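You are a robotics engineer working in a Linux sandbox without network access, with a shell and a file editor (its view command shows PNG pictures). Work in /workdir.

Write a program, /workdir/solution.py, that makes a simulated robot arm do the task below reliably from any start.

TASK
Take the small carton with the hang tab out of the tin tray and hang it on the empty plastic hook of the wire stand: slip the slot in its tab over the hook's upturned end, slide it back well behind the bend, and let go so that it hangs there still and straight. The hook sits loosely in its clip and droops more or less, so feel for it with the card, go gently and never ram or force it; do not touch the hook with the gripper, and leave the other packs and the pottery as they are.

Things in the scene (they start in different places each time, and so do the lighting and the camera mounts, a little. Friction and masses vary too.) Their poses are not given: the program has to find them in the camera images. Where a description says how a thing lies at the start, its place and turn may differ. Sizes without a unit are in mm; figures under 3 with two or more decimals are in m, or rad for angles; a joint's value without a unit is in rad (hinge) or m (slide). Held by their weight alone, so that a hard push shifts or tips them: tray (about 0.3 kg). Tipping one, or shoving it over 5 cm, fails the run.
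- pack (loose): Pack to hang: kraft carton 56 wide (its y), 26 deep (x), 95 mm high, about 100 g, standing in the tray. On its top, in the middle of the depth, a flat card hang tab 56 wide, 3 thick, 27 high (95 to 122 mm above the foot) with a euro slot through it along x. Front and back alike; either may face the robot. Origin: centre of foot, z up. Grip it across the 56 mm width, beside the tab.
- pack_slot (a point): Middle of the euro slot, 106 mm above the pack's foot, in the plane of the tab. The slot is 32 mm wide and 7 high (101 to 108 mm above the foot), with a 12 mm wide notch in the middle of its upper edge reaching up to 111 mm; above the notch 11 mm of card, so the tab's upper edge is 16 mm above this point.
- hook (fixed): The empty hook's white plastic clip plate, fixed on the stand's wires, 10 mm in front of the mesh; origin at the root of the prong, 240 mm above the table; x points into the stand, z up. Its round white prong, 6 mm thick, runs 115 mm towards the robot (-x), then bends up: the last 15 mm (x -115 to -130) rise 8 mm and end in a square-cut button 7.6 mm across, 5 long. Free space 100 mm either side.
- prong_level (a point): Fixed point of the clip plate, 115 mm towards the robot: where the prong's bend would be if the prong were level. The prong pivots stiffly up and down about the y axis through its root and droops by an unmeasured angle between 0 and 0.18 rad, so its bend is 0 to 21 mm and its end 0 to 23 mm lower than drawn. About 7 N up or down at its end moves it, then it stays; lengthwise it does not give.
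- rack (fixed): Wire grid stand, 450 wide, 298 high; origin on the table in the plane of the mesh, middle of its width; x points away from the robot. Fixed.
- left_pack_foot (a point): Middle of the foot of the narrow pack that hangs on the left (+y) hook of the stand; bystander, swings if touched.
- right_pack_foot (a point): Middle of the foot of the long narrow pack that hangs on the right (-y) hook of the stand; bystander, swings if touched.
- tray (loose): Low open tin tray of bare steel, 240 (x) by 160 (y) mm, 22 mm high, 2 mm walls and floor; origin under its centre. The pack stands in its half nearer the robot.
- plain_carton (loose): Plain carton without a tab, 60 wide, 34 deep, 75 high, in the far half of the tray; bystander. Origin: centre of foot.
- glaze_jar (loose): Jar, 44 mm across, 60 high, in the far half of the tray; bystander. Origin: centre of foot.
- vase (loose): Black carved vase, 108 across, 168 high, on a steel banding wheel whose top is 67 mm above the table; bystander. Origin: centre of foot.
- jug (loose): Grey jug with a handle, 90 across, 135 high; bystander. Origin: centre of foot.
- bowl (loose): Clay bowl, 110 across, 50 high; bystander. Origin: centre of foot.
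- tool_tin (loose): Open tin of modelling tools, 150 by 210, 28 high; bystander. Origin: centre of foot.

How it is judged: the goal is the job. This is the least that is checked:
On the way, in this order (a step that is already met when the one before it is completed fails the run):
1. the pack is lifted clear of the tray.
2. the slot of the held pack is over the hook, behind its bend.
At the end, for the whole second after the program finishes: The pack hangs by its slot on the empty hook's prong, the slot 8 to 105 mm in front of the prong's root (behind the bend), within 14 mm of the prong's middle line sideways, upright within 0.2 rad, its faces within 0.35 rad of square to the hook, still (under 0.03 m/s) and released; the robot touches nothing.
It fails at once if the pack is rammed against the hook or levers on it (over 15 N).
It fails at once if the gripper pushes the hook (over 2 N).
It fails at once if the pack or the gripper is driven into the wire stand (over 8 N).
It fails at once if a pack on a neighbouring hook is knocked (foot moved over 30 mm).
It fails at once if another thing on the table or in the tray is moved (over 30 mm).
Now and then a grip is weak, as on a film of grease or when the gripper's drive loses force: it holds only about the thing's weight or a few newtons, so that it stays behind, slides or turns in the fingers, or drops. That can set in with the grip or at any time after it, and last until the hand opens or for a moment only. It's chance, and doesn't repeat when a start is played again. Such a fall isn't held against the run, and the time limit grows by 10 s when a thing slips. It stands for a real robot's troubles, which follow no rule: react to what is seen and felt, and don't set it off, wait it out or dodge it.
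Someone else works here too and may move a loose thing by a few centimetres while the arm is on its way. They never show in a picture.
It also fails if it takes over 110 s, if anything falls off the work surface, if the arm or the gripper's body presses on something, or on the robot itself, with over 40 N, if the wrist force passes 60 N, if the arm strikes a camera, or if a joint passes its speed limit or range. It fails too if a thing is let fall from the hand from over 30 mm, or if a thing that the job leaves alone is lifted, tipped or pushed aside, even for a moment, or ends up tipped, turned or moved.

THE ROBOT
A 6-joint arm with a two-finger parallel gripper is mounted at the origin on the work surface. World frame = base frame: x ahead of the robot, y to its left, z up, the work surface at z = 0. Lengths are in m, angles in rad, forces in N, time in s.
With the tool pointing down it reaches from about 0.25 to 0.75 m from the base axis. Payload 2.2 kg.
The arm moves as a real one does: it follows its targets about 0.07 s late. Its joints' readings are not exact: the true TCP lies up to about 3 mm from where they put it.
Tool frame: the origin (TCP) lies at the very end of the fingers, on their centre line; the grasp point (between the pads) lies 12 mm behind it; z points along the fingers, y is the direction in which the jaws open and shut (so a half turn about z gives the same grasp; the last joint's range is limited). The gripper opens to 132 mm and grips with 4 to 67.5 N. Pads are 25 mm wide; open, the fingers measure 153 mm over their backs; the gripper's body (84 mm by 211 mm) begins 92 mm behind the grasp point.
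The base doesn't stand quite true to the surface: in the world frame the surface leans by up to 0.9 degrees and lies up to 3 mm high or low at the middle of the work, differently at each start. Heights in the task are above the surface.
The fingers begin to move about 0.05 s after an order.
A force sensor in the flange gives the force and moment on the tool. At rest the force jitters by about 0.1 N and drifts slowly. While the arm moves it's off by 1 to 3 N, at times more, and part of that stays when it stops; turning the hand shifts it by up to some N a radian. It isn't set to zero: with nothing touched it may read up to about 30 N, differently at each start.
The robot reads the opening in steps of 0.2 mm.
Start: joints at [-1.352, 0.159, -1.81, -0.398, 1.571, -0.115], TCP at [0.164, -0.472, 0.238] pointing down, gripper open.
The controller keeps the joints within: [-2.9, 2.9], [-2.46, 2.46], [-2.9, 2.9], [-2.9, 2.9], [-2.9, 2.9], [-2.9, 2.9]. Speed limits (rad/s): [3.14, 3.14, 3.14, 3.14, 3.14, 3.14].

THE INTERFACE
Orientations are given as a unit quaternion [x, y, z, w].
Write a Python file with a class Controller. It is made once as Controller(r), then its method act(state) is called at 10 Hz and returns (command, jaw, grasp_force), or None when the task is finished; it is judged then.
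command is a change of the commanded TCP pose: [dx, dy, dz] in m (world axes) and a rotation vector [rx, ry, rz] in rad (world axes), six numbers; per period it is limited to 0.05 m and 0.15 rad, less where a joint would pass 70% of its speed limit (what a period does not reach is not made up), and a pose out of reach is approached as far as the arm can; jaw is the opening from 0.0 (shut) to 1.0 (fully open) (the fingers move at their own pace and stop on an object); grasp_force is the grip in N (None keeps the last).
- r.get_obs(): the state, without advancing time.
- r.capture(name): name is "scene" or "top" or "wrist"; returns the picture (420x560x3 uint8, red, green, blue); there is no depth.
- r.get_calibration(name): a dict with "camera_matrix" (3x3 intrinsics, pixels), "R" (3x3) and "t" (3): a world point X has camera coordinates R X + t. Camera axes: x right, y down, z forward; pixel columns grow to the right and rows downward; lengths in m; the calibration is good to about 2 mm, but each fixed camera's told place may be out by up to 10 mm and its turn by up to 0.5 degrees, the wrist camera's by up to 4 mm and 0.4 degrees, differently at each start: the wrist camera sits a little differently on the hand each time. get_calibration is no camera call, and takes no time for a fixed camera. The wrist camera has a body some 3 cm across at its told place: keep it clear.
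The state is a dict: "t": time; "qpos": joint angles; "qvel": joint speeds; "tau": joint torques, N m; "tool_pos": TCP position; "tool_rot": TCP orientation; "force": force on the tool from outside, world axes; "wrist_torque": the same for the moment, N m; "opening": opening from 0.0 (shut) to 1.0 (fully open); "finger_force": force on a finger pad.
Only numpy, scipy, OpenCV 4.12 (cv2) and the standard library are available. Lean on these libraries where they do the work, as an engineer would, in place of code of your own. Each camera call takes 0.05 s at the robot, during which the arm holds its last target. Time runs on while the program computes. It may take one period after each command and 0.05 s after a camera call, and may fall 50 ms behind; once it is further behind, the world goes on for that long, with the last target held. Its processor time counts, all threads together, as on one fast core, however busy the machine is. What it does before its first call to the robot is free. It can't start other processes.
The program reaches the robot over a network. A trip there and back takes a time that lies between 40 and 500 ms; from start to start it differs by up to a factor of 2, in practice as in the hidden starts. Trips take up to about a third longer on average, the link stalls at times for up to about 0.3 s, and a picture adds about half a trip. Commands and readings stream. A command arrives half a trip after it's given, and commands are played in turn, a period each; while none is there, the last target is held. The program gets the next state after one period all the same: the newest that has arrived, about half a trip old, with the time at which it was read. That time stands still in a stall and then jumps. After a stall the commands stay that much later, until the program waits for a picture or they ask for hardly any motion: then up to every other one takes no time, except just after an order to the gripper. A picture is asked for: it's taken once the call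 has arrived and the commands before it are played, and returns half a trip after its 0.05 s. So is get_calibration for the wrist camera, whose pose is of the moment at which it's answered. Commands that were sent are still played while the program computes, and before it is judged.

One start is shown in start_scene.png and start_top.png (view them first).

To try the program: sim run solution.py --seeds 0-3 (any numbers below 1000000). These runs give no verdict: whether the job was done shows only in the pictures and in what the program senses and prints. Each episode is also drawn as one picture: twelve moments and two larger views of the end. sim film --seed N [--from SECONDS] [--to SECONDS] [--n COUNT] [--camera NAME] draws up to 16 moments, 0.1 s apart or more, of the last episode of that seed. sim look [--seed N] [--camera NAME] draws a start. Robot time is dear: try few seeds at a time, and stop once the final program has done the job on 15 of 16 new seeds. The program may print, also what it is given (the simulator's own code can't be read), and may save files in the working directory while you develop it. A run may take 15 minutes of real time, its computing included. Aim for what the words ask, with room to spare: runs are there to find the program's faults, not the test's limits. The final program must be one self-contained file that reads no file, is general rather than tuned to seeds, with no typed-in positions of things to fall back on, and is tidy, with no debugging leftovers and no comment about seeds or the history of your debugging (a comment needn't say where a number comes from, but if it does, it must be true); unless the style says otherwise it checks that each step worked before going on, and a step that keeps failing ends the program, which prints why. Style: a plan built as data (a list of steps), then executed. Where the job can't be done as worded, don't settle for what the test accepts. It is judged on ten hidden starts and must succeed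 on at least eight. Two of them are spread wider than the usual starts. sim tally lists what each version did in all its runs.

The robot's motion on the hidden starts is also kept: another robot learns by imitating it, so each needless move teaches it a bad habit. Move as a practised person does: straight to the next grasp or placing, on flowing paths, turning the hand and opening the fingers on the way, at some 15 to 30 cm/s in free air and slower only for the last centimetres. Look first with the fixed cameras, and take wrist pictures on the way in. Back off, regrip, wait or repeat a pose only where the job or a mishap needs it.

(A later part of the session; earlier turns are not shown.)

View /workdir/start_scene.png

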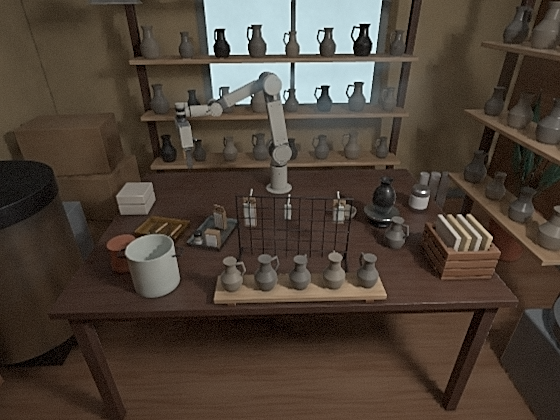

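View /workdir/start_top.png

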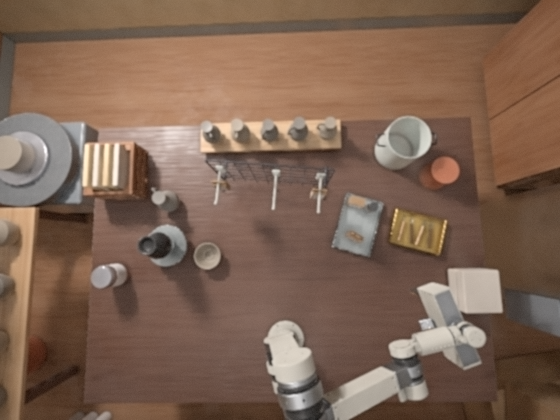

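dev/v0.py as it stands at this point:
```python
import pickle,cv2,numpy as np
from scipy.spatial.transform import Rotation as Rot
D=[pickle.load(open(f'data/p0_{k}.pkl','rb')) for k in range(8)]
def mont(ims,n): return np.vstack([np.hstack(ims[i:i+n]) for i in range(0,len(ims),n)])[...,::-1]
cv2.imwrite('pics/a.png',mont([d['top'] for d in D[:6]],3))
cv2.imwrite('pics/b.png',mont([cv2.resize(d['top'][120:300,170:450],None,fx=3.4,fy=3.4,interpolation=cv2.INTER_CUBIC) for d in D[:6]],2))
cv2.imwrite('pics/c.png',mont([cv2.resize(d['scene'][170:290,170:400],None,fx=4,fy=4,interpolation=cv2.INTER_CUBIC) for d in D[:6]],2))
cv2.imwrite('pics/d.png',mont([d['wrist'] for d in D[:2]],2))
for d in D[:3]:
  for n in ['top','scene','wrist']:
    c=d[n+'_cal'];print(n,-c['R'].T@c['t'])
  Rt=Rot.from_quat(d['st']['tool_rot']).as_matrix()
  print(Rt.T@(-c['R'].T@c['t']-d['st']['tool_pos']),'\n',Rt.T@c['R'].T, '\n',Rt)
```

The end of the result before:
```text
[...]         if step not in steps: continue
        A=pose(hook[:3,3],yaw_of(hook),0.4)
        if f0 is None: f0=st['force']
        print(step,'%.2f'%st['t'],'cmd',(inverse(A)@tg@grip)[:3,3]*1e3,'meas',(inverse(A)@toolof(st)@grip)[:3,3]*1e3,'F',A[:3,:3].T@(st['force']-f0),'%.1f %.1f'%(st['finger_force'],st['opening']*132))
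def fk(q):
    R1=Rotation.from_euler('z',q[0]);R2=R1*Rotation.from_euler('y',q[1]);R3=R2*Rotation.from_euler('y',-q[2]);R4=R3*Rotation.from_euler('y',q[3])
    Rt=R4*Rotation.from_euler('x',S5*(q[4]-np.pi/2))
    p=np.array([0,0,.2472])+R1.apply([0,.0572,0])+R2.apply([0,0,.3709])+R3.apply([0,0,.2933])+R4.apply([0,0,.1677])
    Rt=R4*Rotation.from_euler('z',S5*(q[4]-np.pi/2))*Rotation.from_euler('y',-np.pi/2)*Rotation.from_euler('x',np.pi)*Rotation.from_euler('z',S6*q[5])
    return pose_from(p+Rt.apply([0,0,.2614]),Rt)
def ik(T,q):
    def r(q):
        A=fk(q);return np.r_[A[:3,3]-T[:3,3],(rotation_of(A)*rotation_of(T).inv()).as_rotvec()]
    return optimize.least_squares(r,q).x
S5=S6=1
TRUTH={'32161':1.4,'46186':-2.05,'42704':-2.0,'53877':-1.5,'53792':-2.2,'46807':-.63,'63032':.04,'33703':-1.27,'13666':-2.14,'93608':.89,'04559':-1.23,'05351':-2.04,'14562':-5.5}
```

```bash
cd /workdir && cat > dev/a1.py <<'E'
exec(open('/workdir/dev/rp.py').read())
ims=[]
for k in ['23349','67419','33965','10273','92880','40411']:
    L=load(k);V=views(L);v=V[-1]
    pack=v.before[0];hook=v.before[1]
    found,_=search(PackModel,[v],[pack@pose(pitch=p) for p in span(.1,.05)],lattice(span(.045,1.5*MM),span(4.5*MM,1.5*MM),[0.])@hook[:3,:3].T)
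    found,m=refine(PackModel,[v],found,[0.005, 0.005, 0.003, 0.05, 0.05, 0.1])
    sh(k,m,inverse(pack)@found)
    ims.append(draw(v,[(PackModel,found,(255,0,0)),(HookModel,hook,(0,0,255))],(160,80,400,320),2))
cv2.imwrite('pics/a.png',np.vstack([np.hstack(ims[:3]),np.hstack(ims[3:])])[...,::-1])
E
python3 dev/a1.py; sim film --seed 15 --from 21 --n 16
```

View /workdir/pics/a.png

```text
  23349 0.56 [ 1.6  0.3 -1.5] ['0.004', '0.148', '0.021']
  67419 0.57 [ 0.3  0.3 -0.5] ['-0.001', '0.138', '0.022']
  33965 0.44 [ 0.4  0.3 -0.6] ['-0.042', '0.127', '0.018']
  10273 0.8 [ 1.2  0.3 -8.8] ['-0.004', '0.004', '0.013']
  92880 0.43 [-9.6  0.2 -1.4] ['-0.047', '0.015', '0.079']
  40411 0.76 [ 0.4  0.  -4. ] ['0.051', '-0.009', '0.017']
picture: /workdir/pics/part_0_15.png
```

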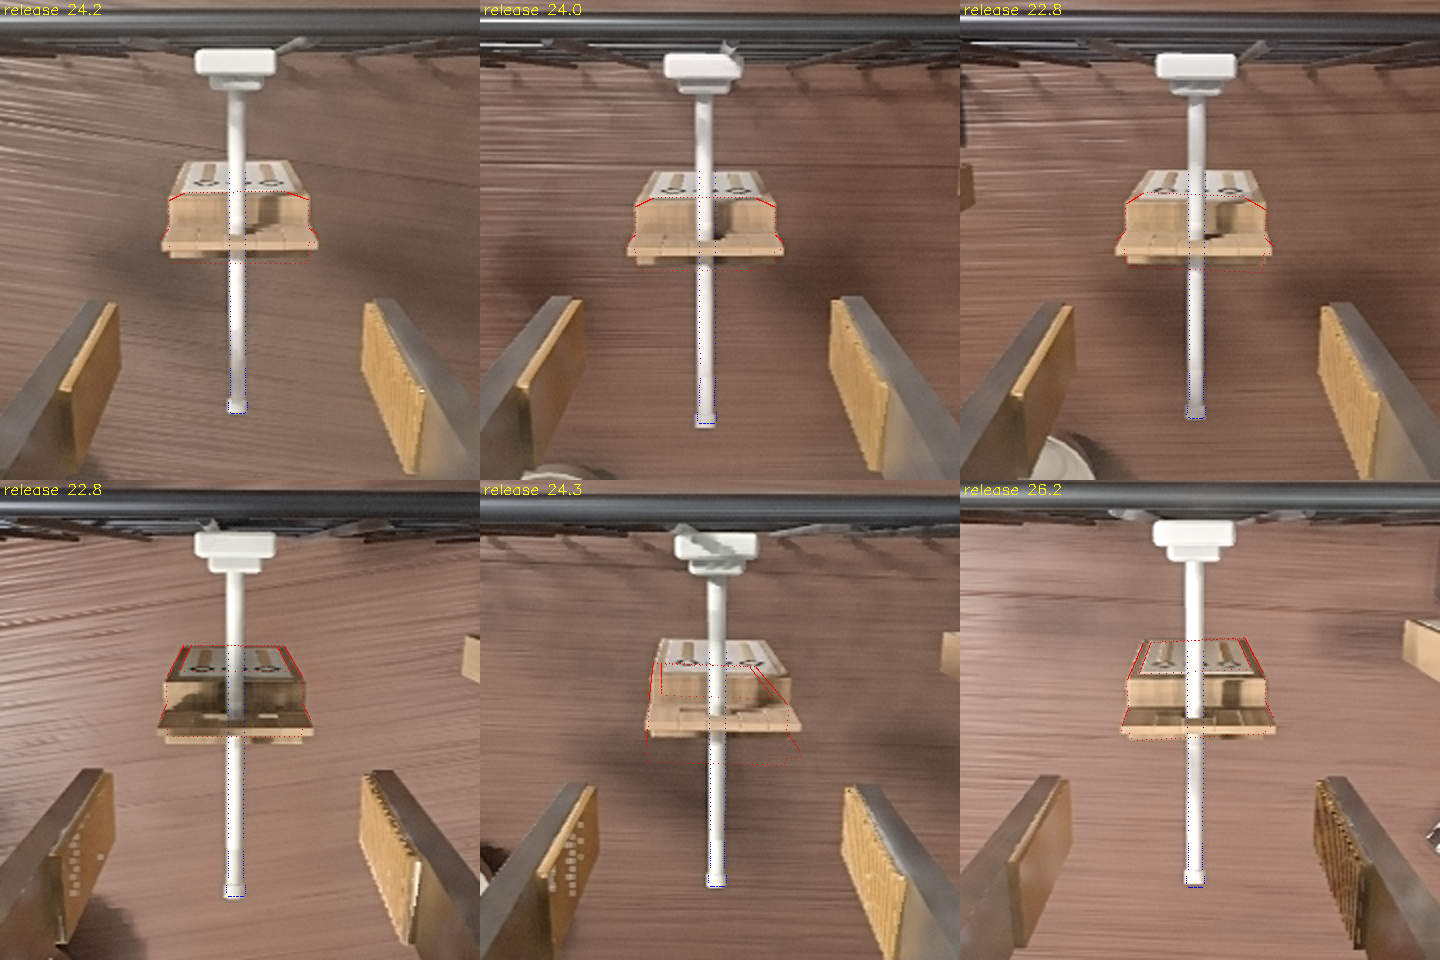

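```bash
cd /workdir && cat > dev/a1.py <<'E'
exec(open('/workdir/dev/rp.py').read())
ims=[]
for f in sorted(glob.glob('data/r_*.pkl')):
    k=f[7:12]
    L=load(k);V=views(L)
    if not V or V[-1].step!='release': continue
    v=V[-1]
    pack=v.before[0];hook=v.before[1]
    t=time.time()
    found,_=search(PackModel,[v],[pose([0,0,-3*MM])@pack@pose(yaw=y) for y in span(.1,.05)],lattice(span(.045,1.5*MM),span(4.5*MM,1.5*MM),[0.])@hook[:3,:3].T)
    found,m=refine(PackModel,[v],found,[0.005, 0.005, 0.003, 0.03, 0.03, 0.1])
    sh(k,m,inverse(pack)@found)
    ims.append(draw(v,[(PackModel,found,(255,0,0))],(200,120,360,250),2))
ims+= [ims[0]*0]*(-len(ims)%4)
cv2.imwrite('pics/a.png',np.vstack([np.hstack(ims[i:i+4]) for i in range(0,len(ims),4)])[...,::-1])
E
python3 dev/a1.py
```

View /workdir/pics/part_0_15.png

```text
  10273 0.79 [ 1.1  0.3 -9.1] ['-0.003', '0.003', '0.013']
  23349 0.93 [ 1.5  0.3 -1. ] ['0.002', '-0.016', '0.017']
  33965 0.91 [ 0.7  0.5 -1. ] ['0.005', '0.001', '-0.013']
  39978 0.83 [ 0.7  0.3 -1.8] ['0.004', '-0.020', '-0.012']
  40411 0.77 [ 0.4  0.  -4.5] ['0.051', '-0.009', '0.017']
  67419 0.93 [0.6 0.4 0.3] ['0.002', '0.004', '0.019']
  82890 0.83 [ 0.   0.4 -1.6] ['0.006', '-0.001', '-0.023']
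  92880 0.9 [ 0.5 -0.2 -2.5] ['-0.022', '-0.020', '0.039']
```

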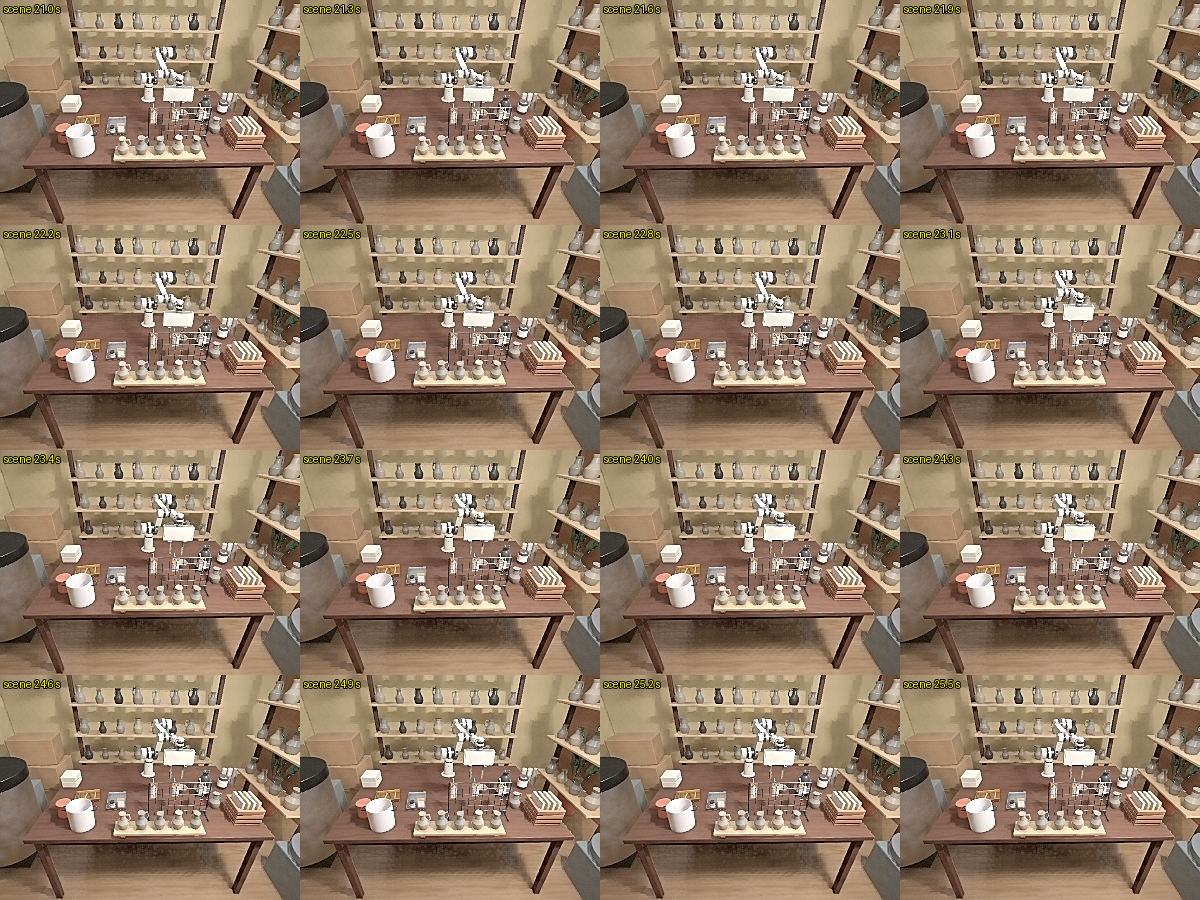

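```bash
cd /workdir && sim film --seed 18 --from 23.4 --n 16 --camera wrist; cat > dev/a2.py <<'E'
exec(open('/workdir/dev/rp.py').read())
ims=[]
for k in ['40411','10273','23349','92880']:
    L=load(k);V=views(L)
    h=V[0];v=V[1]
    hp,m=locate_standing_pack(h,h.before[0],.066);sh(k+' hover',m,hp)
    lp,m=measure_standing_pack(v,hp);sh(k+' low',m,lp)
    ims.append(draw(v,[(PackModel,lp,(255,0,0))],(190,160,370,330),4))
cv2.imwrite('pics/a.png',np.vstack([np.hstack(ims[i:i+2]) for i in range(0,len(ims),2)])[...,::-1])
E
python3 dev/a2.py
```

View /workdir/pics/a.png

View /workdir/pics/part_0_18.png

```text
picture: /workdir/pics/part_1_18.png
  40411 hover 0.97 [ 476.  -214.4  104.7] ['-0.545', '-0.003', '0.007']
  40411 low 0.82 [ 475.5 -214.   101.9] ['-0.549', '0.012', '0.009']
  10273 hover 0.73 [ 480.  -322.1  106.4] ['0.216', '0.000', '0.004']
  10273 low 0.91 [ 479.4 -320.9  107.5] ['0.215', '0.003', '0.006']
  23349 hover 0.88 [ 432.7 -349.3  107.3] ['0.148', '-0.008', '-0.003']
  23349 low 0.88 [ 432.2 -348.7  108.4] ['0.140', '0.004', '-0.006']
  92880 hover 0.82 [ 516.  -332.8  108.8] ['-0.401', '-0.006', '0.001']
  92880 low 0.88 [ 516.2 -332.3  111.4] ['-0.408', '0.001', '0.003']
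```

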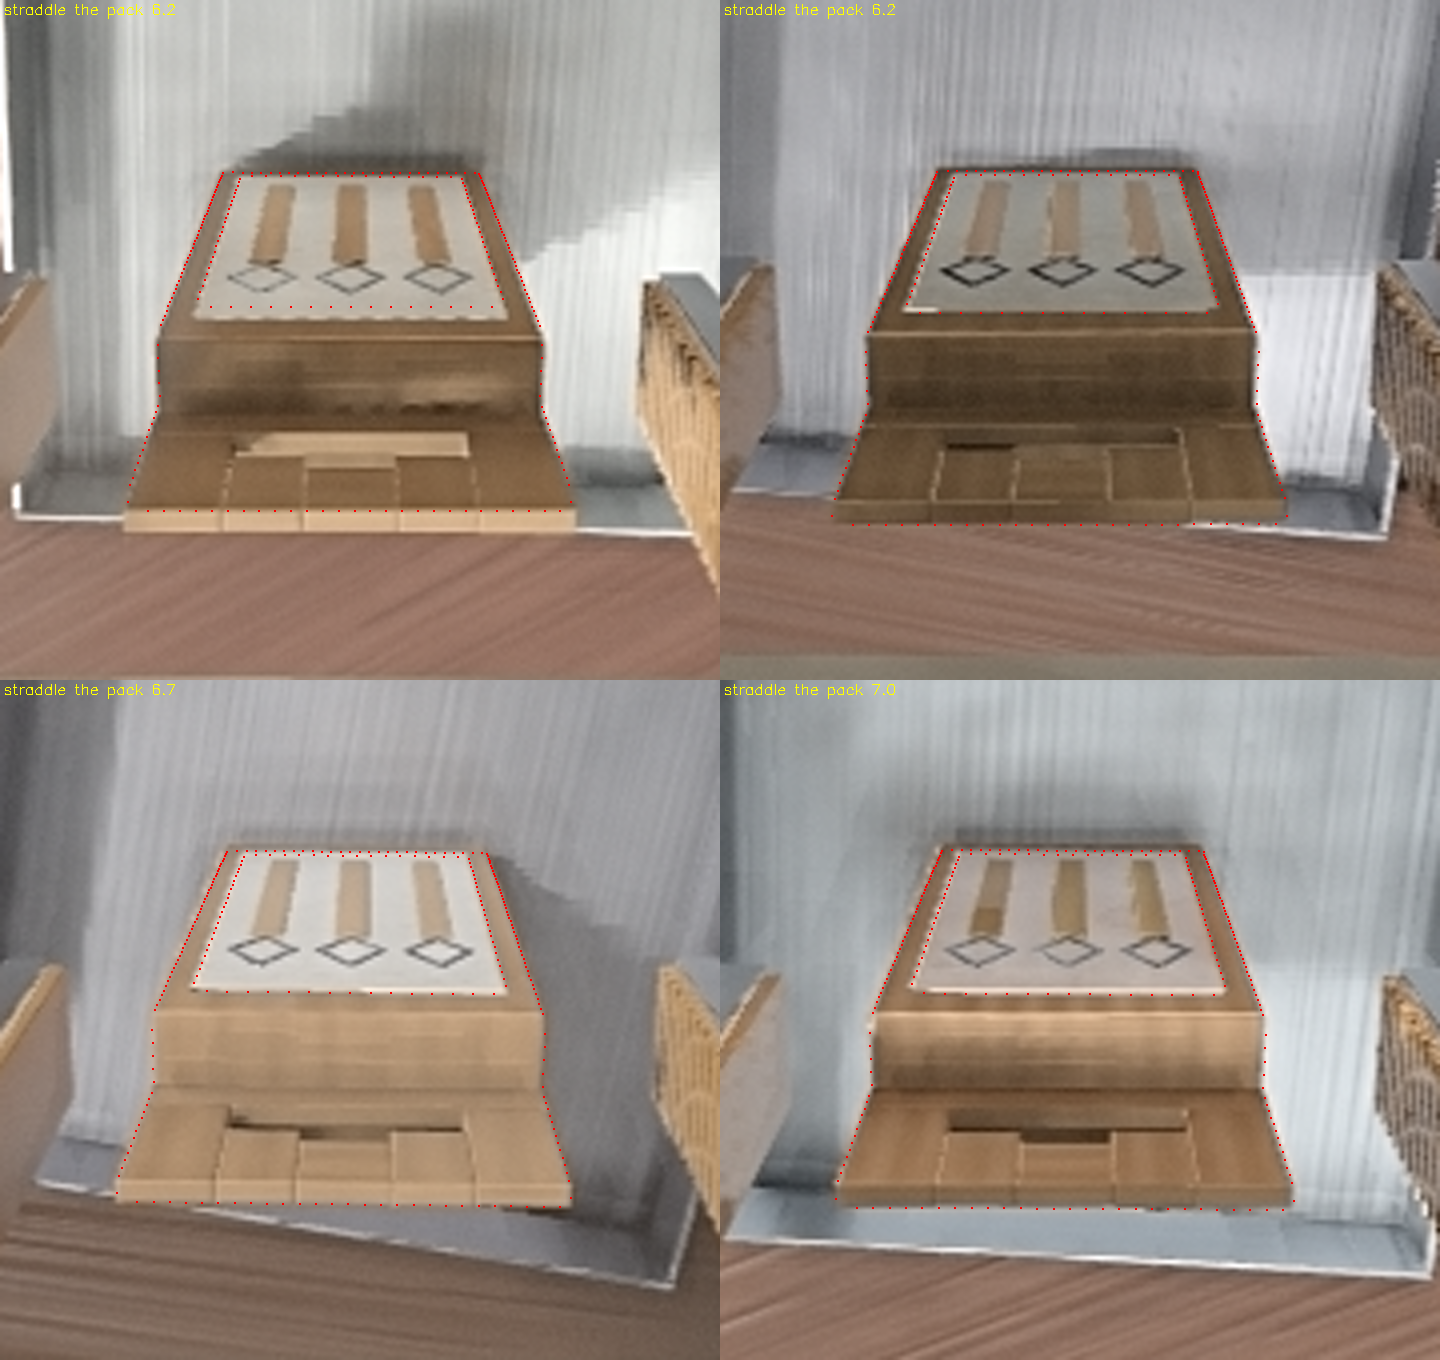

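```text
The path /workdir/pics/part_0_18.png does not exist. Please provide a valid path.
```

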